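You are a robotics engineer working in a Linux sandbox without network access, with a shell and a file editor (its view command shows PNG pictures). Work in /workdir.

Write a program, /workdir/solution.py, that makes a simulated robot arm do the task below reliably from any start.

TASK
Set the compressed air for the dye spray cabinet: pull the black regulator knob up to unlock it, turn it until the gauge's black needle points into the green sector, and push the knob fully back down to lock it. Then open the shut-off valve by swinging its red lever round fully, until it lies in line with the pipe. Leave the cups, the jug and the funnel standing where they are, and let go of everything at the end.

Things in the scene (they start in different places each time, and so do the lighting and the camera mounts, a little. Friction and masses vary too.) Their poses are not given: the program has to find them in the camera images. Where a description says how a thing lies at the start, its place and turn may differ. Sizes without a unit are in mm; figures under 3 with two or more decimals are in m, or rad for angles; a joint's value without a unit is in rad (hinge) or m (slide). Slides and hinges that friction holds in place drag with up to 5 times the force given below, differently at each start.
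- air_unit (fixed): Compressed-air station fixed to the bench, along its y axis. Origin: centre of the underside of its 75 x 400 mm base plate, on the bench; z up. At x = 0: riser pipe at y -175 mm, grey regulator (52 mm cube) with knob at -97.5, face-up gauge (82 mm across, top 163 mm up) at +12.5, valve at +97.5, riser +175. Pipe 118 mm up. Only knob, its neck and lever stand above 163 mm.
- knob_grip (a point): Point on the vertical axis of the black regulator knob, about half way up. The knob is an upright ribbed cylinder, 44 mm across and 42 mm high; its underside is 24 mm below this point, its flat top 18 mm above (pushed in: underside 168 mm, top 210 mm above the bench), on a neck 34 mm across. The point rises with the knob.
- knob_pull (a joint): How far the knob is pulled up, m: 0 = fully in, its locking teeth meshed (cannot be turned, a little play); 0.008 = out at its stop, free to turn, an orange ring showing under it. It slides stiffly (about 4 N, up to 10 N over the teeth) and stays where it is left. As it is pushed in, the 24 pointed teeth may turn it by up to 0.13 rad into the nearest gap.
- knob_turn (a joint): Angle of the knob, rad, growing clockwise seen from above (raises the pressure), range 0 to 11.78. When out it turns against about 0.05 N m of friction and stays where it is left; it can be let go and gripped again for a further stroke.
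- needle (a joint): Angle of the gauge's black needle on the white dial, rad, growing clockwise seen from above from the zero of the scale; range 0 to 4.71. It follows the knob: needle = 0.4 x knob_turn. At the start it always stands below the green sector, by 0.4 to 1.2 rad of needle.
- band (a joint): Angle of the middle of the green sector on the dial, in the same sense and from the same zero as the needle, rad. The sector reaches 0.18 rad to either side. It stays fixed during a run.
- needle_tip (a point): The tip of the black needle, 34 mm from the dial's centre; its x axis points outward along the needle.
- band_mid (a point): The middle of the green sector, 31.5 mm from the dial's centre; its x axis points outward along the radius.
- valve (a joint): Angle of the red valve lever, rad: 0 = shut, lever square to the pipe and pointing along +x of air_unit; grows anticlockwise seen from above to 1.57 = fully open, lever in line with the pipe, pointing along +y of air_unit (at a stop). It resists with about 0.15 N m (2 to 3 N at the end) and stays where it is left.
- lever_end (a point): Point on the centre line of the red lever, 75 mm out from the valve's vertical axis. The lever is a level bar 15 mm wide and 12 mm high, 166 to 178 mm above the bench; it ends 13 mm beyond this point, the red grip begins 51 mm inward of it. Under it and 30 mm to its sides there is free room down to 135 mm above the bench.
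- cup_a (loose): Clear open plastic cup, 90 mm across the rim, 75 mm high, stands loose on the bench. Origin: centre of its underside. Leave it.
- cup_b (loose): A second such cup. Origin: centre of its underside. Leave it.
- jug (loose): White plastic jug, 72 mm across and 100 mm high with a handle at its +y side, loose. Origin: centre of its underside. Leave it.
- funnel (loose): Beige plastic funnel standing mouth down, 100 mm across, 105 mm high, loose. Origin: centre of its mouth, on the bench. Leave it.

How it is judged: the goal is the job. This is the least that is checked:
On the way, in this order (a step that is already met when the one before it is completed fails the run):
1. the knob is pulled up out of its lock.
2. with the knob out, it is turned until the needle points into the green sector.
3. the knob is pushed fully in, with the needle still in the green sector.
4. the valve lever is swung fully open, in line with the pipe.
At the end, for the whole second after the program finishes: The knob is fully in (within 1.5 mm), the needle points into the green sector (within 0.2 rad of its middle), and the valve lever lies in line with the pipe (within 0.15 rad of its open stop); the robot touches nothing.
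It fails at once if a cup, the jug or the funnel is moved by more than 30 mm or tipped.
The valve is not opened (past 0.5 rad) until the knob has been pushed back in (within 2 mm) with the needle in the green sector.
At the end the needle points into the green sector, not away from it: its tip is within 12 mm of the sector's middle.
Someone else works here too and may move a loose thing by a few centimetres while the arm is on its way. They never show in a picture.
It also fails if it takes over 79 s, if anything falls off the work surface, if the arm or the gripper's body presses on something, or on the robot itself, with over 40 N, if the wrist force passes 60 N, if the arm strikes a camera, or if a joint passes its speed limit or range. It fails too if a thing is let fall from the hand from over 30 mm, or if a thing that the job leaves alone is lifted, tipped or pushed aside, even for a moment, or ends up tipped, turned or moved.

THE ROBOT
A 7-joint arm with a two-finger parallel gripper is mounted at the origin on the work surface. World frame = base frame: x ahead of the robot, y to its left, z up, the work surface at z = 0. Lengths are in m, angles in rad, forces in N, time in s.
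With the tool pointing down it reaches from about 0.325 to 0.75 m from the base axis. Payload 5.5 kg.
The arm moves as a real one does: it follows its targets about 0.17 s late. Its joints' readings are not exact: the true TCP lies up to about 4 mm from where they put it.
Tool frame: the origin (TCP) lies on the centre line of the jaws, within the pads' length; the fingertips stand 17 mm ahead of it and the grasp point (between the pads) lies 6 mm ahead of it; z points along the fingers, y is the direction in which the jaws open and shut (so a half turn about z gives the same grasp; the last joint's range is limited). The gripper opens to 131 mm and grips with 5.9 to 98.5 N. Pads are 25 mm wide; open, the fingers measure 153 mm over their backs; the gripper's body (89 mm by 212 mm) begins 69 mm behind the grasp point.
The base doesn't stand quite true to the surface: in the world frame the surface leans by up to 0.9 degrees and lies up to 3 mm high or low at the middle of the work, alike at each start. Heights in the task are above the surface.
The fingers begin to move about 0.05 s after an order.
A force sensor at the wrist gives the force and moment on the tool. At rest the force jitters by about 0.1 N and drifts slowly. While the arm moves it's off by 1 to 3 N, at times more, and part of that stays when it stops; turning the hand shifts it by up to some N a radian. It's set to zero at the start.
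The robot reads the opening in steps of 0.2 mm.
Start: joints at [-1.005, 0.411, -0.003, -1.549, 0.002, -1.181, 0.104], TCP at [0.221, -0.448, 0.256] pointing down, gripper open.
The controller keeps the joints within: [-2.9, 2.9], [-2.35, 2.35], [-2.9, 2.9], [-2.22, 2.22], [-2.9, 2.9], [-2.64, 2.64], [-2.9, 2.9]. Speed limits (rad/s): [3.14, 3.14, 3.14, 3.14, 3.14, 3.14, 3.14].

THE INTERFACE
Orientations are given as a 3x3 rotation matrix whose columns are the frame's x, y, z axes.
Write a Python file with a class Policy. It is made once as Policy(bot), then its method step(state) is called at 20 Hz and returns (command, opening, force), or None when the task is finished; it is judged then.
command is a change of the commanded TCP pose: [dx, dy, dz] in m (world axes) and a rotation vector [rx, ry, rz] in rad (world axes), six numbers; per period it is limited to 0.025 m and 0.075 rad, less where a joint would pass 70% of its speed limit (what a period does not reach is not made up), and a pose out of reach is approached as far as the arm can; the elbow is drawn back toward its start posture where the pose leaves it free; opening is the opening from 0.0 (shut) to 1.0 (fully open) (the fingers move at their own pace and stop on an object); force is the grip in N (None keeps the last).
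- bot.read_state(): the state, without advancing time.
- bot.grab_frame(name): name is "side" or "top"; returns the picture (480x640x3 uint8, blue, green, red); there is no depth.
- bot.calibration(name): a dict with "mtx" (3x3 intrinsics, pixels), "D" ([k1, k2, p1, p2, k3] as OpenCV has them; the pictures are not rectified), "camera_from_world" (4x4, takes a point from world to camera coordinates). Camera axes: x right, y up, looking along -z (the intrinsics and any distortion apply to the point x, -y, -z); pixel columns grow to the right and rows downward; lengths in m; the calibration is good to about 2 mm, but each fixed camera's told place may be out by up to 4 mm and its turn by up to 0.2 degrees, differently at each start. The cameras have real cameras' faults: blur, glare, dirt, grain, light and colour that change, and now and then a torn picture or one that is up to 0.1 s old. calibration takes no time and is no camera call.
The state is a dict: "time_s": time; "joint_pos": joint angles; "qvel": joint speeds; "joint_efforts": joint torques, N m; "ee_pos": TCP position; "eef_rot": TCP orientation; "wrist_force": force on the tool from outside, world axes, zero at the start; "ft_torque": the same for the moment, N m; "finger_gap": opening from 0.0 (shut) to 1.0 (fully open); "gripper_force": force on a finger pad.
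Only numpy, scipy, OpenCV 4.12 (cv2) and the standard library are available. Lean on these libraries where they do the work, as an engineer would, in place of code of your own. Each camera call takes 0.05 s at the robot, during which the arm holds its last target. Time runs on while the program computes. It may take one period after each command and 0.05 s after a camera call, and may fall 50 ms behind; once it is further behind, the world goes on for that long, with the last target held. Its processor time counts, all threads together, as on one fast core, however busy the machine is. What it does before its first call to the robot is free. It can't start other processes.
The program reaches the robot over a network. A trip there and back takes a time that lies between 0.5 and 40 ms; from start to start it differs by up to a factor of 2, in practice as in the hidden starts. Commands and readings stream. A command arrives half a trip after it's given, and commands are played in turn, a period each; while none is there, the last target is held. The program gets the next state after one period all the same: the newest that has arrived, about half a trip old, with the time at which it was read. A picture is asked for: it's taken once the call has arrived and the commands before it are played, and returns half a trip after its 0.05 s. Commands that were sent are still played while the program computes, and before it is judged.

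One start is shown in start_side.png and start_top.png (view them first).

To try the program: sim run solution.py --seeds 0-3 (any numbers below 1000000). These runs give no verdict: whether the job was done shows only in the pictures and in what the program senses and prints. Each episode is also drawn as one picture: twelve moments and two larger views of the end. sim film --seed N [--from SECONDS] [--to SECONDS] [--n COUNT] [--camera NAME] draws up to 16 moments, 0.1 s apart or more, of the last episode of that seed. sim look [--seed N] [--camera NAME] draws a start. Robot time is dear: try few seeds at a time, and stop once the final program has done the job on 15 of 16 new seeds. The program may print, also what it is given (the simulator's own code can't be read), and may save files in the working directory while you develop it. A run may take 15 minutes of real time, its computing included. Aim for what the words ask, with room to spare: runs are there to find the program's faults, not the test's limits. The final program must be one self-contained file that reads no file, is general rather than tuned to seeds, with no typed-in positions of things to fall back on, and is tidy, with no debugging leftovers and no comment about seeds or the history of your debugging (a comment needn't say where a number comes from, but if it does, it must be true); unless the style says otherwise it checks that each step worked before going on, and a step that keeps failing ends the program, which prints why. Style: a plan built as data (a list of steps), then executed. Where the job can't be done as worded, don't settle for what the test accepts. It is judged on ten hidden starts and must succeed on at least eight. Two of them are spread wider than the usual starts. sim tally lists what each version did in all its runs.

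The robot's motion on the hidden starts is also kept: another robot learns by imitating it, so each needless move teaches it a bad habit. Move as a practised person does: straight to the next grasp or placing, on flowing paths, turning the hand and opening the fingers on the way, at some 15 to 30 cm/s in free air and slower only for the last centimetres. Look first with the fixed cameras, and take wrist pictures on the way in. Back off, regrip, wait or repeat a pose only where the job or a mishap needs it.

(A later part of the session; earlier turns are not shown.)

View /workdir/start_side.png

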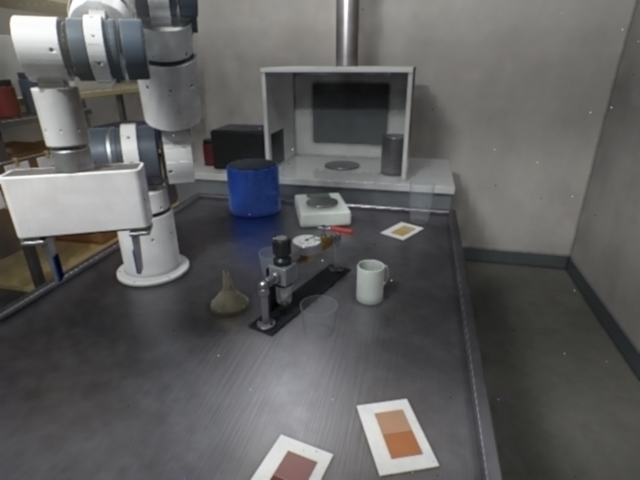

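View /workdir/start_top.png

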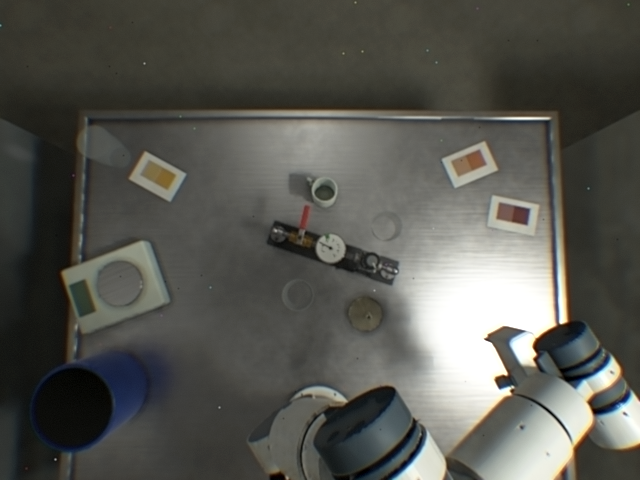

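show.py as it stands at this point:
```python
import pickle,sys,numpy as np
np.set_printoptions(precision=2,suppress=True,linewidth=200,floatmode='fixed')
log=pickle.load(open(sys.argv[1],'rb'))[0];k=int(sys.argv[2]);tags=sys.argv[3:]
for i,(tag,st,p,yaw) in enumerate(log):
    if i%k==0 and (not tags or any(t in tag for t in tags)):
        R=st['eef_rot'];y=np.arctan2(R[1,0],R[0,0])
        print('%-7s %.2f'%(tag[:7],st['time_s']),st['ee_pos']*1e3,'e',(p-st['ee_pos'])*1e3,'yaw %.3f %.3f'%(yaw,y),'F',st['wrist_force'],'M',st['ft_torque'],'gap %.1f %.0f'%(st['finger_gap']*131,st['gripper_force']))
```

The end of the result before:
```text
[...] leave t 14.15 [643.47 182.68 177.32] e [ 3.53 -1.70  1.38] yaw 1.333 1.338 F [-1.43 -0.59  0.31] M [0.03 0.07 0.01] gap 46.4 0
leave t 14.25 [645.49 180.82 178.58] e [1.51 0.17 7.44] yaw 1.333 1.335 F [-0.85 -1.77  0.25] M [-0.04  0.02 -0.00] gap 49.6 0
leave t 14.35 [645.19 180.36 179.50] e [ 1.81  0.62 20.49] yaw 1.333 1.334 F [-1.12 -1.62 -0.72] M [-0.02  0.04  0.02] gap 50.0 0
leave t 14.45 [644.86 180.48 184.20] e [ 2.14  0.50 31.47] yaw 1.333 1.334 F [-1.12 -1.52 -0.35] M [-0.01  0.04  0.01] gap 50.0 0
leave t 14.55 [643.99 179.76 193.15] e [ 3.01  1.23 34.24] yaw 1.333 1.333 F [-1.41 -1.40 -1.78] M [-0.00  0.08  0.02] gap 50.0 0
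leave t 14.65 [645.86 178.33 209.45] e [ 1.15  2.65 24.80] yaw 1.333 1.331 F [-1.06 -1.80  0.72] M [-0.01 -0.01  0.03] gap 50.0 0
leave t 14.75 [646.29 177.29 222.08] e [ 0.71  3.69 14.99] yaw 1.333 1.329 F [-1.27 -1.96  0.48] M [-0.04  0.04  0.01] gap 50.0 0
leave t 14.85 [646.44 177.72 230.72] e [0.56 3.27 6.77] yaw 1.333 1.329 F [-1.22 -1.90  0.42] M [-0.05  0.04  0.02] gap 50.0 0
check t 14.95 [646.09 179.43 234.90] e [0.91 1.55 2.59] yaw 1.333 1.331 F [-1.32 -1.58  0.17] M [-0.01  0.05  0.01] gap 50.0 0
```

```bash
cd /workdir; python3 show.py $(grep -o 'data/r.*pkl' out.txt|sed -n 2p) 1 grip pull;  python3 show.py $(grep -o 'data/r.*pkl' out.txt|sed -n 3p) 2 grip pull turn push swing
```

View /workdir/pics/film_16_2.png

```text
grip th 2.60 [ 514.86 -190.12  199.95] e [ 1.43  1.99 -1.95] yaw 0.946 0.946 F [-0.17  1.24 -0.20] M [0.02 0.01 0.01] gap 84.9 0
grip th 2.65 [ 513.90 -189.24  198.82] e [ 2.39  1.10 -0.82] yaw 0.946 0.947 F [-0.17  1.60  0.26] M [0.05 0.00 0.01] gap 84.9 0
grip th 2.70 [ 513.35 -188.69  198.08] e [ 2.95  0.55 -0.08] yaw 0.946 0.947 F [-0.69  1.52 -0.24] M [0.06 0.02 0.02] gap 81.3 0
grip th 2.75 [ 513.73 -188.68  198.04] e [ 2.56  0.54 -0.04] yaw 0.946 0.947 F [-0.05  1.17  0.02] M [ 0.04 -0.00  0.01] gap 72.3 0
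grip th 2.80 [ 515.40 -189.55  198.41] e [ 1.13  1.20 -0.41] yaw 0.946 0.947 F [ 9.81 -8.60 -6.45] M [-1.85 -1.62 -0.05] gap 61.4 4
grip th 2.85 [ 519.41 -192.44  199.13] e [-2.38  3.65 -1.13] yaw 0.946 0.946 F [ 21.20 -16.96 -16.47] M [-3.88 -4.51 -0.04] gap 50.3 13
grip th 2.90 [ 521.86 -194.25  200.04] e [-4.37  5.11 -2.04] yaw 0.946 0.945 F [ 19.15 -14.06 -11.52] M [-3.24 -4.04 -0.02] gap 43.6 30
grip th 2.95 [ 521.89 -194.16  200.20] e [-4.01  4.59 -2.20] yaw 0.946 0.945 F [ 16.54 -16.87 -11.53] M [-4.15 -3.58 -0.05] gap 43.6 30
grip th 3.00 [ 521.90 -194.25  200.16] e [-3.66  4.36 -2.16] yaw 0.946 0.945 F [ 14.96 -12.96  -7.41] M [-3.09 -3.40 -0.01] gap 43.6 30
grip th 3.05 [ 521.95 -194.27  200.14] e [-3.40  4.05 -2.14] yaw 0.946 0.945 F [ 12.88 -13.17  -4.77] M [-3.20 -2.79 -0.03] gap 43.6 30
grip th 3.10 [ 521.98 -194.33  200.13] e [-3.15  3.82 -2.13] yaw 0.946 0.945 F [ 11.85 -11.02  -2.85] M [-2.68 -2.63 -0.02] gap 43.6 30
grip th 3.15 [ 522.02 -194.35  200.11] e [-2.94  3.58 -2.11] yaw 0.946 0.945 F [ 10.98 -10.32  -1.67] M [-2.54 -2.33 -0.02] gap 43.6 30
grip th 3.20 [ 522.05 -194.39  200.10] e [-2.74  3.40 -2.10] yaw 0.946 0.945 F [ 9.87 -8.78  0.29] M [-2.21 -2.05  0.00] gap 43.6 30
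grip th 3.25 [ 522.08 -194.43  200.08] e [-2.56  3.24 -2.08] yaw 0.946 0.945 F [ 9.01 -7.94  1.31] M [-2.00 -1.81 -0.01] gap 43.6 30
grip th 3.30 [ 522.09 -194.48  200.07] e [-2.41  3.10 -2.07] yaw 0.946 0.945 F [ 7.48 -7.40  2.91] M [-1.77 -1.61 -0.02] gap 43.6 30
grip th 3.35 [ 522.12 -194.51  200.07] e [-2.29  2.96 -2.07] yaw 0.946 0.945 F [ 6.84 -6.67  3.94] M [-1.58 -1.42  0.00] gap 43.6 30
pull th 3.40 [ 522.15 -194.52  200.05] e [-2.17  2.84 -1.35] yaw 0.946 0.945 F [ 6.19 -5.48  5.24] M [-1.39 -1.23  0.00] gap 43.6 30
pull th 3.45 [ 522.16 -194.55  200.04] e [-2.07  2.75 -0.64] yaw 0.946 0.946 F [ 5.40 -4.57  5.78] M [-1.25 -1.08 -0.01] gap 43.6 30
pull th 3.50 [ 522.18 -194.57  200.05] e [-1.97  2.67  0.05] yaw 0.946 0.946 F [ 5.26 -4.26  5.58] M [-1.15 -1.01 -0.02] gap 43.6 30
pull th 3.55 [ 522.18 -194.58  200.06] e [-1.86  2.56  0.74] yaw 0.946 0.946 F [ 5.68 -4.38  3.17] M [-1.17 -1.07 -0.01] gap 43.6 30
pull th 3.60 [ 522.19 -194.59  200.11] e [-1.72  2.44  1.39] yaw 0.946 0.946 F [ 6.19 -5.03 -1.23] M [-1.33 -1.26 -0.01] gap 43.6 30
pull th 3.65 [ 522.18 -194.59  200.15] e [-1.56  2.29  2.05] yaw 0.946 0.946 F [ 6.92 -5.77 -5.98] M [-1.50 -1.46  0.01] gap 43.6 30
pull th 3.70 [ 522.17 -194.59  200.19] e [-1.37  2.12  2.71] yaw 0.946 0.946 F [  8.00  -6.70 -11.26] M [-1.71 -1.71  0.00] gap 43.6 30
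pull th 3.75 [ 522.19 -194.59  200.36] e [-1.19  1.94  3.24] yaw 0.946 0.946 F [  8.82  -6.70 -13.31] M [-1.74 -1.80 -0.01] gap 43.6 30
pull th 3.80 [ 522.18 -194.60  200.82] e [-0.99  1.80  3.48] yaw 0.946 0.946 F [  8.42  -6.34 -13.37] M [-1.67 -1.78 -0.01] gap 43.6 30
pull th 3.85 [ 522.19 -194.62  201.43] e [-0.82  1.66  3.53] yaw 0.946 0.946 F [  7.83  -5.68 -13.24] M [-1.58 -1.67 -0.00] gap 43.6 30
pull th 3.90 [ 522.18 -194.64  202.06] e [-0.66  1.54  3.50] yaw 0.946 0.946 F [  6.90  -5.38 -12.75] M [-1.49 -1.58 -0.01] gap 43.6 30
pull th 3.95 [ 522.20 -194.64  202.70] e [-0.53  1.41  3.40] yaw 0.946 0.946 F [  6.70  -5.24 -12.92] M [-1.38 -1.46 -0.02] gap 43.6 30
pull th 4.00 [ 522.20 -194.67  203.31] e [-0.40  1.32  3.26] yaw 0.946 0.946 F [  6.30  -4.58 -12.81] M [-1.29 -1.38  0.00] gap 43.6 30
pull th 4.05 [ 522.20 -194.68  203.87] e [-0.27  1.23  3.12] yaw 0.946 0.946 F [  5.79  -4.19 -12.80] M [-1.20 -1.28 -0.01] gap 43.6 30
pull th 4.10 [ 522.20 -194.69  204.40] e [-0.16  1.13  2.95] yaw 0.946 0.946 F [  5.38  -3.97 -13.12] M [-1.12 -1.19  0.01] gap 43.6 30
pull th 4.15 [ 522.21 -194.71  204.87] e [-0.05  1.05  2.80] yaw 0.946 0.946 F [  5.46  -3.80 -12.73] M [-1.05 -1.13 -0.02] gap 43.6 30
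pull th 4.20 [ 522.22 -194.71  205.31] e [0.04 0.95 2.64] yaw 0.946 0.946 F [  4.96  -3.61 -12.75] M [-0.98 -1.05 -0.02] gap 43.6 30
pull th 4.25 [ 522.22 -194.72  205.68] e [0.14 0.88 2.50] yaw 0.946 0.946 F [  4.67  -3.43 -12.97] M [-0.95 -0.98 -0.02] gap 43.6 30
pull th 4.30 [ 522.22 -194.73  206.03] e [0.22 0.81 2.36] yaw 0.946 0.946 F [  4.25  -2.89 -12.74] M [-0.88 -0.93 -0.00] gap 43.6 30
pull th 4.35 [ 522.23 -194.75  206.30] e [0.29 0.76 2.25] yaw 0.946 0.946 F [  3.88  -2.54 -12.55] M [-0.84 -0.87 -0.01] gap 43.6 30
pull th 4.40 [ 522.23 -194.77  206.54] e [0.37 0.70 2.17] yaw 0.946 0.946 F [  3.90  -2.86 -15.03] M [-0.84 -0.85  0.01] gap 43.6 30
pull th 4.45 [ 522.24 -194.75  206.55] e [0.44 0.61 2.31] yaw 0.946 0.946 F [  4.01  -3.03 -15.84] M [-0.90 -0.91 -0.02] gap 43.6 30
pull th 4.50 [ 522.24 -194.76  206.57] e [0.54 0.54 2.43] yaw 0.946 0.946 F [  4.57  -2.98 -17.36] M [-0.95 -1.01  0.00] gap 43.6 30
pull th 4.55 [ 522.25 -194.77  206.58] e [0.61 0.47 2.58] yaw 0.946 0.946 F [  4.50  -3.11 -18.38] M [-0.95 -1.00 -0.01] gap 43.6 30
pull th 4.60 [ 522.25 -194.77  206.60] e [0.71 0.38 2.70] yaw 0.946 0.946 F [  4.82  -3.22 -19.65] M [-0.98 -1.06 -0.02] gap 43.6 30
pull th 4.65 [ 522.26 -194.79  206.62] e [0.81 0.30 2.82] yaw 0.946 0.946 F [  4.64  -3.52 -20.34] M [-0.98 -1.08 -0.01] gap 43.6 30
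pull th 4.70 [ 522.27 -194.80  206.63] e [0.89 0.22 2.93] yaw 0.946 0.946 F [  4.40  -3.39 -21.38] M [-0.99 -1.07  0.00] gap 43.6 30
pull th 4.75 [ 522.27 -194.81  206.64] e [0.98 0.16 3.04] yaw 0.946 0.946 F [  4.74  -2.99 -22.15] M [-0.99 -1.10 -0.01] gap 43.6 30
pull th 4.80 [ 522.28 -194.82  206.65] e [1.07 0.08 3.15] yaw 0.946 0.946 F [  4.79  -2.93 -22.85] M [-0.98 -1.09  0.01] gap 43.6 30
pull th 4.85 [ 522.29 -194.82  206.66] e [1.16 0.00 3.25] yaw 0.946 0.946 F [  4.79  -3.05 -23.72] M [-0.98 -1.09 -0.01] gap 43.6 30
pull th 4.90 [ 522.29 -194.83  206.67] e [ 1.25 -0.07  3.34] yaw 0.946 0.946 F [  4.43  -3.13 -24.03] M [-0.97 -1.08 -0.01] gap 43.6 30
pull th 4.95 [ 522.30 -194.85  206.68] e [ 1.34 -0.13  3.43] yaw 0.946 0.946 F [  4.54  -3.22 -24.86] M [-0.97 -1.08 -0.03] gap 43.6 30
pull th 5.00 [ 522.30 -194.84  206.68] e [ 1.42 -0.22  3.53] yaw 0.946 0.946 F [  4.29  -3.21 -25.39] M [-0.96 -1.07 -0.01] gap 43.6 30
pull th 5.05 [ 522.31 -194.86  206.69] e [ 1.50 -0.29  3.61] yaw 0.946 0.946 F [  4.24  -2.92 -25.90] M [-0.94 -1.05 -0.03] gap 43.6 30
pull th 5.10 [ 522.32 -194.87  206.70] e [ 1.57 -0.35  3.69] yaw 0.946 0.946 F [  4.22  -2.58 -26.85] M [-0.92 -1.05 -0.04] gap 43.6 30
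pull th 5.15 [ 522.32 -194.87  206.71] e [ 1.66 -0.41  3.76] yaw 0.946 0.946 F [  4.14  -2.75 -26.67] M [-0.91 -1.01 -0.03] gap 43.6 30
pull th 5.20 [ 522.33 -194.88  206.71] e [ 1.73 -0.47  3.84] yaw 0.946 0.946 F [  4.08  -2.56 -27.41] M [-0.88 -1.00 -0.02] gap 43.6 30
pull th 5.25 [ 522.35 -194.91  206.72] e [ 1.79 -0.52  3.91] yaw 0.946 0.946 F [  3.79  -2.62 -27.88] M [-0.87 -0.98 -0.03] gap 43.6 30
pull th 5.30 [ 522.35 -194.91  206.72] e [ 1.86 -0.59  3.99] yaw 0.946 0.946 F [  3.95  -2.60 -28.18] M [-0.85 -0.95 -0.03] gap 43.6 30
pull th 5.35 [ 522.35 -194.92  206.72] e [ 1.94 -0.64  4.06] yaw 0.946 0.946 F [  3.80  -2.39 -28.62] M [-0.84 -0.97 -0.01] gap 43.6 30
pull th 5.40 [ 522.37 -194.92  206.73] e [ 1.99 -0.71  4.12] yaw 0.946 0.946 F [  3.66  -2.47 -28.73] M [-0.81 -0.94 -0.03] gap 43.6 30
pull th 5.45 [ 522.36 -194.92  206.73] e [ 2.06 -0.77  4.18] yaw 0.946 0.946 F [  3.48  -2.33 -29.21] M [-0.79 -0.90 -0.02] gap 43.6 30
pull th 5.50 [ 522.36 -194.93  206.76] e [ 2.14 -0.83  4.21] yaw 0.946 0.946 F [  4.06  -2.60 -31.15] M [-0.86 -1.03 -0.02] gap 43.6 30
pull th 5.55 [ 522.38 -194.94  206.80] e [ 2.21 -0.89  4.20] yaw 0.946 0.946 F [  4.09  -2.54 -33.59] M [-0.90 -1.06 -0.02] gap 43.6 30
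pull th 5.60 [ 522.38 -194.95  206.81] e [ 2.28 -0.95  4.22] yaw 0.946 0.946 F [  3.88  -2.44 -34.28] M [-0.89 -1.03 -0.02] gap 43.6 30
pull th 5.65 [ 522.39 -194.95  206.81] e [ 2.35 -1.01  4.26] yaw 0.946 0.946 F [  3.74  -2.36 -34.34] M [-0.88 -1.03 -0.02] gap 43.6 30
pull th 5.70 [ 522.39 -194.96  206.81] e [ 2.42 -1.07  4.28] yaw 0.946 0.946 F [  3.81  -2.26 -34.38] M [-0.84 -0.98 -0.04] gap 43.6 30
pull th 5.75 [ 522.39 -194.97  206.81] e [ 2.49 -1.11  4.31] yaw 0.946 0.946 F [  3.74  -1.95 -34.46] M [-0.79 -0.99 -0.02] gap 43.6 30
pull th 5.80 [ 522.40 -194.97  206.88] e [ 2.48 -1.11  4.25] yaw 0.946 0.946 F [  4.27  -2.44 -38.55] M [-0.91 -1.15 -0.01] gap 43.6 30
grip th 2.77 [ 587.93 -225.36  199.68] e [ 1.62  1.25 -1.68] yaw 0.827 0.827 F [-0.05  0.64 -0.26] M [ 0.02 -0.01 -0.01] gap 84.9 0
grip th 2.87 [ 586.89 -224.28  197.99] e [2.67 0.17 0.01] yaw 0.827 0.828 F [-0.86  0.33 -0.20] M [ 0.04  0.03 -0.00] gap 72.3 0
grip th 2.97 [ 587.64 -224.52  198.16] e [ 1.92  0.41 -0.16] yaw 0.827 0.827 F [-0.35  0.01  0.13] M [ 0.01 -0.02  0.01] gap 50.0 0
pull th 3.07 [ 588.27 -225.04  198.35] e [1.34 0.89 0.35] yaw 0.827 0.827 F [ 0.40 -0.94  0.56] M [-0.20 -0.16 -0.00] gap 43.6 30
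pull th 3.17 [ 588.30 -225.05  198.34] e [1.32 0.90 1.76] yaw 0.827 0.826 F [-0.55 -0.99  0.51] M [-0.22  0.19 -0.01] gap 43.6 30
pull th 3.27 [ 588.34 -225.04  198.39] e [1.26 0.87 3.11] yaw 0.827 0.826 F [-2.23 -1.96 -3.79] M [-0.40  0.51 -0.00] gap 43.6 30
pull th 3.37 [ 588.32 -225.03  198.92] e [1.27 0.82 3.98] yaw 0.827 0.826 F [-0.55 -2.98 -7.95] M [-0.71  0.14  0.00] gap 43.6 30
pull th 3.47 [ 588.31 -225.02  200.73] e [1.26 0.73 3.38] yaw 0.827 0.826 F [-1.36 -3.23 -7.73] M [-0.75  0.28  0.02] gap 43.6 30
pull th 3.57 [ 588.29 -225.01  202.42] e [1.27 0.67 2.56] yaw 0.827 0.826 F [-1.69 -3.22 -7.65] M [-0.77  0.38  0.00] gap 43.6 30
pull th 3.67 [ 588.28 -225.02  203.97] e [1.24 0.59 1.56] yaw 0.827 0.826 F [-1.90 -3.53 -7.34] M [-0.75  0.48  0.01] gap 43.6 30
pull th 3.77 [ 588.28 -225.02  204.91] e [1.18 0.50 0.94] yaw 0.827 0.826 F [-2.61 -3.28 -7.33] M [-0.77  0.53  0.01] gap 43.6 30
pull th 3.87 [ 588.27 -225.02  205.40] e [1.15 0.42 0.76] yaw 0.827 0.826 F [-2.35 -3.48 -7.13] M [-0.79  0.55  0.01] gap 43.6 30
pull th 3.97 [ 588.27 -225.02  205.83] e [1.09 0.34 0.63] yaw 0.827 0.826 F [-2.70 -3.35 -7.33] M [-0.77  0.58  0.01] gap 43.6 30
pull th 4.07 [ 588.25 -225.03  206.19] e [1.05 0.27 0.57] yaw 0.827 0.826 F [-2.24 -3.26 -7.41] M [-0.73  0.59  0.00] gap 43.6 30
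pull th 4.17 [ 588.24 -225.03  206.41] e [1.01 0.19 0.65] yaw 0.827 0.826 F [-2.40 -3.51 -9.12] M [-0.78  0.53 -0.00] gap 43.6 30
pull th 4.27 [ 588.24 -225.03  206.45] e [0.99 0.11 0.90] yaw 0.827 0.826 F [ -1.35  -3.64 -11.44] M [-0.89  0.33  0.00] gap 43.6 30
turn th 4.37 [ 588.22 -225.05  206.50] e [1.00 0.03 0.89] yaw 0.827 0.827 F [ -0.49  -4.23 -15.09] M [-0.99  0.11 -0.02] gap 43.6 30
turn th 4.47 [ 588.20 -225.06  206.55] e [ 1.03 -0.08  0.47] yaw 0.809 0.826 F [  0.35  -4.31 -18.63] M [-1.12 -0.11 -0.01] gap 43.6 30
turn th 4.57 [ 588.20 -225.05  206.58] e [ 1.07 -0.21 -0.04] yaw 0.756 0.825 F [  0.76  -4.27 -20.33] M [-1.08 -0.22  0.05] gap 43.6 30
turn th 4.67 [ 588.18 -225.08  206.58] e [ 1.12 -0.28 -0.53] yaw 0.666 0.804 F [  0.69  -3.54 -19.98] M [-0.91 -0.15  0.07] gap 43.6 30
turn th 4.77 [ 588.17 -225.06  206.55] e [ 1.14 -0.35 -0.90] yaw 0.559 0.755 F [ -0.19  -2.30 -17.54] M [-0.67  0.08  0.07] gap 43.6 30
turn th 4.87 [ 588.15 -225.05  206.52] e [ 1.16 -0.36 -1.08] yaw 0.451 0.676 F [ -1.52  -1.76 -13.66] M [-0.40  0.38  0.06] gap 43.6 30
turn th 4.97 [ 588.13 -224.96  206.48] e [ 1.14 -0.47 -1.09] yaw 0.344 0.579 F [ -3.07  -1.43 -10.57] M [-0.24  0.62  0.09] gap 43.6 30
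turn th 5.07 [ 588.10 -224.90  206.46] e [ 1.11 -0.55 -1.08] yaw 0.236 0.476 F [-3.65 -1.05 -8.98] M [-0.14  0.79  0.07] gap 43.6 30
turn th 5.17 [ 588.09 -224.80  206.44] e [ 1.05 -0.67 -1.06] yaw 0.129 0.370 F [-3.91 -1.04 -8.03] M [-0.04  0.85  0.06] gap 43.6 30
turn th 5.27 [ 588.08 -224.73  206.46] e [ 0.99 -0.76 -1.07] yaw 0.022 0.263 F [-3.51 -0.62 -7.27] M [0.01 0.85 0.09] gap 43.6 30
turn th 5.37 [ 588.07 -224.64  206.45] e [ 0.92 -0.85 -1.06] yaw -0.086 0.156 F [-4.14  0.03 -7.34] M [0.06 0.85 0.08] gap 43.6 30
turn th 5.47 [ 588.09 -224.55  206.44] e [ 0.82 -0.94 -1.05] yaw -0.193 0.049 F [-3.94 -0.56 -6.80] M [0.11 0.83 0.10] gap 43.6 30
turn th 5.57 [ 588.10 -224.48  206.44] e [ 0.71 -1.02 -1.05] yaw -0.301 -0.059 F [-4.07  0.07 -6.48] M [0.13 0.79 0.08] gap 43.6 30
turn th 5.67 [ 588.13 -224.38  206.44] e [ 0.61 -1.13 -1.05] yaw -0.408 -0.166 F [-3.44 -0.69 -7.11] M [0.20 0.72 0.09] gap 43.6 30
turn th 5.77 [ 588.18 -224.30  206.45] e [ 0.52 -1.23 -1.06] yaw -0.515 -0.273 F [-3.38 -0.90 -5.93] M [0.21 0.66 0.08] gap 43.6 30
turn th 5.87 [ 588.23 -224.22  206.43] e [ 0.41 -1.32 -1.05] yaw -0.623 -0.381 F [-3.63 -1.21 -6.48] M [0.21 0.58 0.08] gap 43.6 30
turn th 5.97 [ 588.30 -224.15  206.44] e [ 0.28 -1.39 -1.05] yaw -0.730 -0.488 F [-3.76  0.01 -6.42] M [0.26 0.50 0.10] gap 43.6 30
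turn th 6.07 [ 588.37 -224.10  206.43] e [ 0.15 -1.45 -1.04] yaw -0.838 -0.595 F [-3.65 -0.14 -5.91] M [0.26 0.43 0.07] gap 43.6 30
turn th 6.17 [ 588.45 -224.05  206.43] e [ 0.03 -1.50 -1.04] yaw -0.945 -0.703 F [-2.97 -0.29 -6.24] M [0.25 0.34 0.09] gap 43.6 30
turn th 6.27 [ 588.55 -224.01  206.44] e [-0.08 -1.55 -1.06] yaw -1.052 -0.810 F [-2.55 -1.29 -6.55] M [0.22 0.23 0.10] gap 43.6 30
turn th 6.37 [ 588.65 -223.98  206.44] e [-0.20 -1.58 -1.05] yaw -1.154 -0.917 F [-2.70  0.43 -6.63] M [0.21 0.16 0.10] gap 43.6 30
turn th 6.47 [ 588.74 -223.97  206.42] e [-0.30 -1.59 -1.04] yaw -1.227 -1.024 F [-2.45  0.06 -6.40] M [0.19 0.07 0.06] gap 43.6 30
turn th 6.57 [ 588.84 -223.97  206.43] e [-0.41 -1.60 -1.04] yaw -1.262 -1.121 F [-2.05 -0.24 -6.65] M [0.16 0.01 0.08] gap 43.6 30
turn th 6.67 [ 588.92 -223.98  206.42] e [-0.51 -1.59 -1.03] yaw -1.267 -1.194 F [-2.72 -0.68 -6.48] M [ 0.12 -0.05  0.06] gap 43.6 30
turn th 6.77 [ 588.96 -224.00  206.42] e [-0.54 -1.57 -1.04] yaw -1.267 -1.236 F [-1.42  0.06 -6.83] M [ 0.18 -0.12  0.06] gap 43.6 30
push th 6.87 [ 588.97 -223.98  206.41] e [-0.56 -1.60 -1.73] yaw -1.267 -1.257 F [-2.08 -0.57 -5.97] M [ 0.08 -0.06  0.05] gap 43.6 30
push th 6.97 [ 589.10 -224.09  206.21] e [-0.80 -1.41 -2.92] yaw -1.267 -1.263 F [-4.72  3.55  6.52] M [1.09 0.55 0.03] gap 43.6 30
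push th 7.07 [ 589.06 -224.05  204.74] e [-0.78 -1.41 -2.79] yaw -1.267 -1.265 F [-1.24  2.43  6.18] M [ 0.86 -0.38  0.04] gap 43.6 30
push th 7.17 [ 589.05 -224.08  203.75] e [-0.78 -1.33 -2.92] yaw -1.267 -1.266 F [-1.43  2.95  6.47] M [ 0.90 -0.31  0.05] gap 43.6 30
push th 7.27 [ 589.04 -224.08  202.52] e [-0.80 -1.27 -2.57] yaw -1.267 -1.266 F [-1.65  2.83  6.78] M [ 0.92 -0.33  0.06] gap 43.6 30
push th 7.37 [ 589.04 -224.08  201.42] e [-0.83 -1.22 -2.13] yaw -1.267 -1.266 F [-1.68  3.06  6.87] M [ 0.91 -0.35  0.05] gap 43.6 30
push th 7.47 [ 589.03 -224.07  200.56] e [-0.84 -1.18 -1.73] yaw -1.267 -1.266 F [-1.45  2.98  7.10] M [ 0.89 -0.37  0.05] gap 43.6 30
push th 7.57 [ 589.03 -224.07  199.89] e [-0.86 -1.12 -1.40] yaw -1.267 -1.266 F [-1.53  2.95  7.32] M [ 0.89 -0.37  0.05] gap 43.6 30
push th 7.67 [ 589.02 -224.08  199.42] e [-0.86 -1.07 -1.22] yaw -1.267 -1.267 F [-1.40  2.93  7.45] M [ 0.89 -0.36  0.04] gap 43.6 30
push th 7.77 [ 589.02 -224.08  199.08] e [-0.88 -1.03 -1.19] yaw -1.267 -1.267 F [-1.39  2.83  7.34] M [ 0.86 -0.39  0.05] gap 43.6 30
push th 7.87 [ 589.03 -224.07  198.80] e [-0.90 -0.99 -1.20] yaw -1.267 -1.267 F [-1.61  2.90  7.55] M [ 0.89 -0.37  0.04] gap 43.6 30
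push th 7.97 [ 589.02 -224.06  198.51] e [-0.91 -0.95 -1.21] yaw -1.267 -1.267 F [-1.19  2.66  7.83] M [ 0.86 -0.38  0.04] gap 43.6 30
push th 8.07 [ 589.02 -224.06  198.25] e [-0.92 -0.92 -1.25] yaw -1.267 -1.267 F [-1.33  2.90  7.86] M [ 0.85 -0.38  0.03] gap 43.6 30
push th 8.17 [ 589.03 -224.06  198.19] e [-0.95 -0.85 -1.50] yaw -1.267 -1.267 F [-1.61  3.03 10.33] M [ 0.97 -0.27  0.06] gap 43.6 30
push th 8.27 [ 589.03 -224.06  198.16] e [-0.99 -0.77 -1.76] yaw -1.267 -1.267 F [-2.17  3.73 12.06] M [ 1.06 -0.17  0.06] gap 43.6 30
grip th 10.47 [706.74 -42.35 181.06] e [ 0.41  2.30 -3.06] yaw -0.079 -0.081 F [-0.22 -0.14 -0.14] M [ 0.01 -0.00 -0.00] gap 50.0 0
grip th 10.73 [705.86 -40.64 178.50] e [ 1.28  0.59 -0.50] yaw -0.079 -0.079 F [-0.01  0.28  0.00] M [ 0.01 -0.02 -0.00] gap 46.2 0
grip th 10.83 [705.43 -40.62 178.01] e [ 1.71  0.56 -0.01] yaw -0.079 -0.079 F [-0.11 -0.18  0.10] M [ 0.01 -0.00  0.00] gap 26.5 0
grip th 10.93 [705.23 -40.06 177.69] e [1.91 0.04 0.31] yaw -0.079 -0.080 F [ 1.04 -0.26  1.47] M [-0.02 -0.23 -0.26] gap 15.0 25
swing t 11.03 [705.25 -40.07 177.69] e [1.95 0.75 0.33] yaw -0.069 -0.080 F [-0.44  0.78  1.10] M [ 0.30  0.16 -0.31] gap 15.0 25
swing t 11.13 [705.25 -40.07 177.68] e [2.06 3.81 0.37] yaw -0.026 -0.078 F [-2.16  1.18  1.45] M [ 0.36  0.55 -0.39] gap 15.0 25
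swing t 11.23 [705.28 -39.94 177.69] e [ 1.84 10.17  0.39] yaw 0.066 -0.066 F [-3.39  0.45  1.32] M [ 0.22  0.74 -0.66] gap 15.0 25
swing t 11.33 [705.43 -37.91 177.66] e [ 0.60 16.18  0.46] yaw 0.180 -0.028 F [-3.82  3.05  1.27] M [ 0.76  0.72 -0.85] gap 15.2 26
swing t 11.43 [705.66 -33.61 177.21] e [-1.69 19.79  1.33] yaw 0.294 0.046 F [-4.24  3.86 15.76] M [ 0.90  1.07 -0.93] gap 15.4 26
swing t 11.53 [705.34 -26.30 177.09] e [-4.34 20.12  2.31] yaw 0.409 0.148 F [-3.53  3.52 18.33] M [ 0.85  1.01 -0.92] gap 15.6 26
swing t 11.63 [704.04 -18.14 177.21] e [-6.74 19.23  2.81] yaw 0.524 0.258 F [-1.19  3.75 13.31] M [ 0.79  0.34 -0.89] gap 15.6 26
swing t 11.73 [701.76  -9.91 177.32] e [-8.87 17.85  3.11] yaw 0.638 0.372 F [1.57 4.62 9.14] M [ 0.88 -0.28 -0.87] gap 15.4 26
swing t 11.83 [698.54  -1.90 177.38] e [-10.73  16.17   3.29] yaw 0.753 0.486 F [3.33 4.15 5.42] M [ 1.02 -0.70 -0.83] gap 15.4 26
swing t 11.93 [694.41   5.69 177.41] e [-12.31  14.32   3.39] yaw 0.868 0.602 F [4.42 5.79 3.05] M [ 1.21 -0.92 -0.81] gap 15.4 26
swing t 12.03 [689.46  12.70 177.40] e [-13.67  12.37   3.43] yaw 0.982 0.717 F [4.52 6.41 0.39] M [ 1.39 -1.00 -0.79] gap 15.4 26
swing t 12.13 [683.78  19.06 177.37] e [-14.31  10.12   3.43] yaw 1.089 0.832 F [ 4.64  7.78 -1.74] M [ 1.60 -0.97 -0.78] gap 15.4 26
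swing t 12.23 [677.57  24.60 177.34] e [-13.58   7.53   3.38] yaw 1.178 0.945 F [ 4.82  8.04 -2.12] M [ 1.86 -0.84 -0.81] gap 15.4 26
swing t 12.33 [671.30  29.08 177.32] e [-11.37   4.99   3.27] yaw 1.242 1.052 F [ 3.15 10.24 -3.85] M [ 2.17 -0.64 -0.83] gap 15.4 26
swing t 12.43 [665.89  32.20 177.32] e [-8.32  3.12  3.08] yaw 1.280 1.142 F [ 1.67 12.33 -5.07] M [ 2.68 -0.42 -0.90] gap 15.6 26
swing t 12.53 [661.14  34.51 177.23] e [-4.51  1.46  2.94] yaw 1.296 1.210 F [-0.12  9.08 -5.59] M [ 1.97 -0.05 -0.86] gap 15.4 26
swing t 12.63 [657.87  35.93 177.13] e [-1.90  0.34  2.90] yaw 1.306 1.256 F [-2.61  2.98 -3.71] M [ 0.66  0.43 -0.80] gap 15.4 26
swing t 12.73 [656.32  36.49 177.12] e [-1.01  0.03  2.83] yaw 1.316 1.282 F [-2.23  4.30 -3.66] M [ 0.88  0.47 -0.86] gap 15.4 26
swing t 12.83 [654.93  36.92 177.30] e [-0.27 -0.08  2.34] yaw 1.326 1.298 F [-1.94  5.21 -9.31] M [ 1.00  0.28 -0.83] gap 15.4 26
swing t 12.93 [653.99  37.22 177.33] e [ 0.03 -0.05  1.83] yaw 1.336 1.311 F [ -1.77   4.78 -11.61] M [ 1.05  0.21 -0.81] gap 15.4 26
swing t 13.03 [653.21  37.46 177.34] e [0.15 0.04 1.26] yaw 1.346 1.322 F [ -1.50   4.91 -12.73] M [ 1.03  0.22 -0.81] gap 15.4 26
swing t 13.13 [652.60  37.65 177.28] e [0.11 0.17 0.87] yaw 1.356 1.332 F [ -2.12   4.87 -10.18] M [ 0.97  0.32 -0.82] gap 15.4 26
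swing t 13.23 [652.03  37.82 177.21] e [0.02 0.29 0.59] yaw 1.366 1.341 F [-2.59  4.84 -8.25] M [ 0.94  0.48 -0.86] gap 15.4 26
swing t 13.33 [651.47  37.98 177.15] e [-0.08  0.40  0.40] yaw 1.376 1.351 F [-3.06  4.57 -6.26] M [ 0.89  0.60 -0.85] gap 15.4 26
swing t 13.43 [650.89  38.13 177.10] e [-0.18  0.49  0.28] yaw 1.386 1.361 F [-3.51  4.32 -4.68] M [ 0.86  0.70 -0.91] gap 15.6 26
swing t 13.53 [650.30  38.28 177.04] e [-0.27  0.56  0.23] yaw 1.396 1.371 F [-3.86  4.60 -3.24] M [ 0.84  0.79 -0.91] gap 15.6 26
swing t 13.63 [649.70  38.44 177.00] e [-0.36  0.59  0.23] yaw 1.406 1.380 F [-3.64  4.17 -1.58] M [ 0.79  0.89 -0.93] gap 15.6 26
swing t 13.73 [649.09  38.58 176.95] e [-0.44  0.63  0.26] yaw 1.416 1.390 F [-4.16  4.45 -0.51] M [ 0.81  0.99 -0.95] gap 15.6 27
swing t 13.83 [648.49  38.72 176.90] e [-0.54  0.65  0.31] yaw 1.426 1.400 F [-4.44  4.19  0.84] M [ 0.78  1.06 -0.97] gap 15.6 27
swing t 13.93 [648.26  38.80 176.99] e [-1.00  0.74  0.22] yaw 1.436 1.410 F [-1.84  3.52 -1.75] M [ 0.63  0.50 -0.99] gap 15.8 27
swing t 14.03 [648.18  38.72 177.06] e [-1.61  0.98  0.05] yaw 1.446 1.421 F [ 1.08  2.54 -4.48] M [ 0.51 -0.22 -0.99] gap 16.0 27
```

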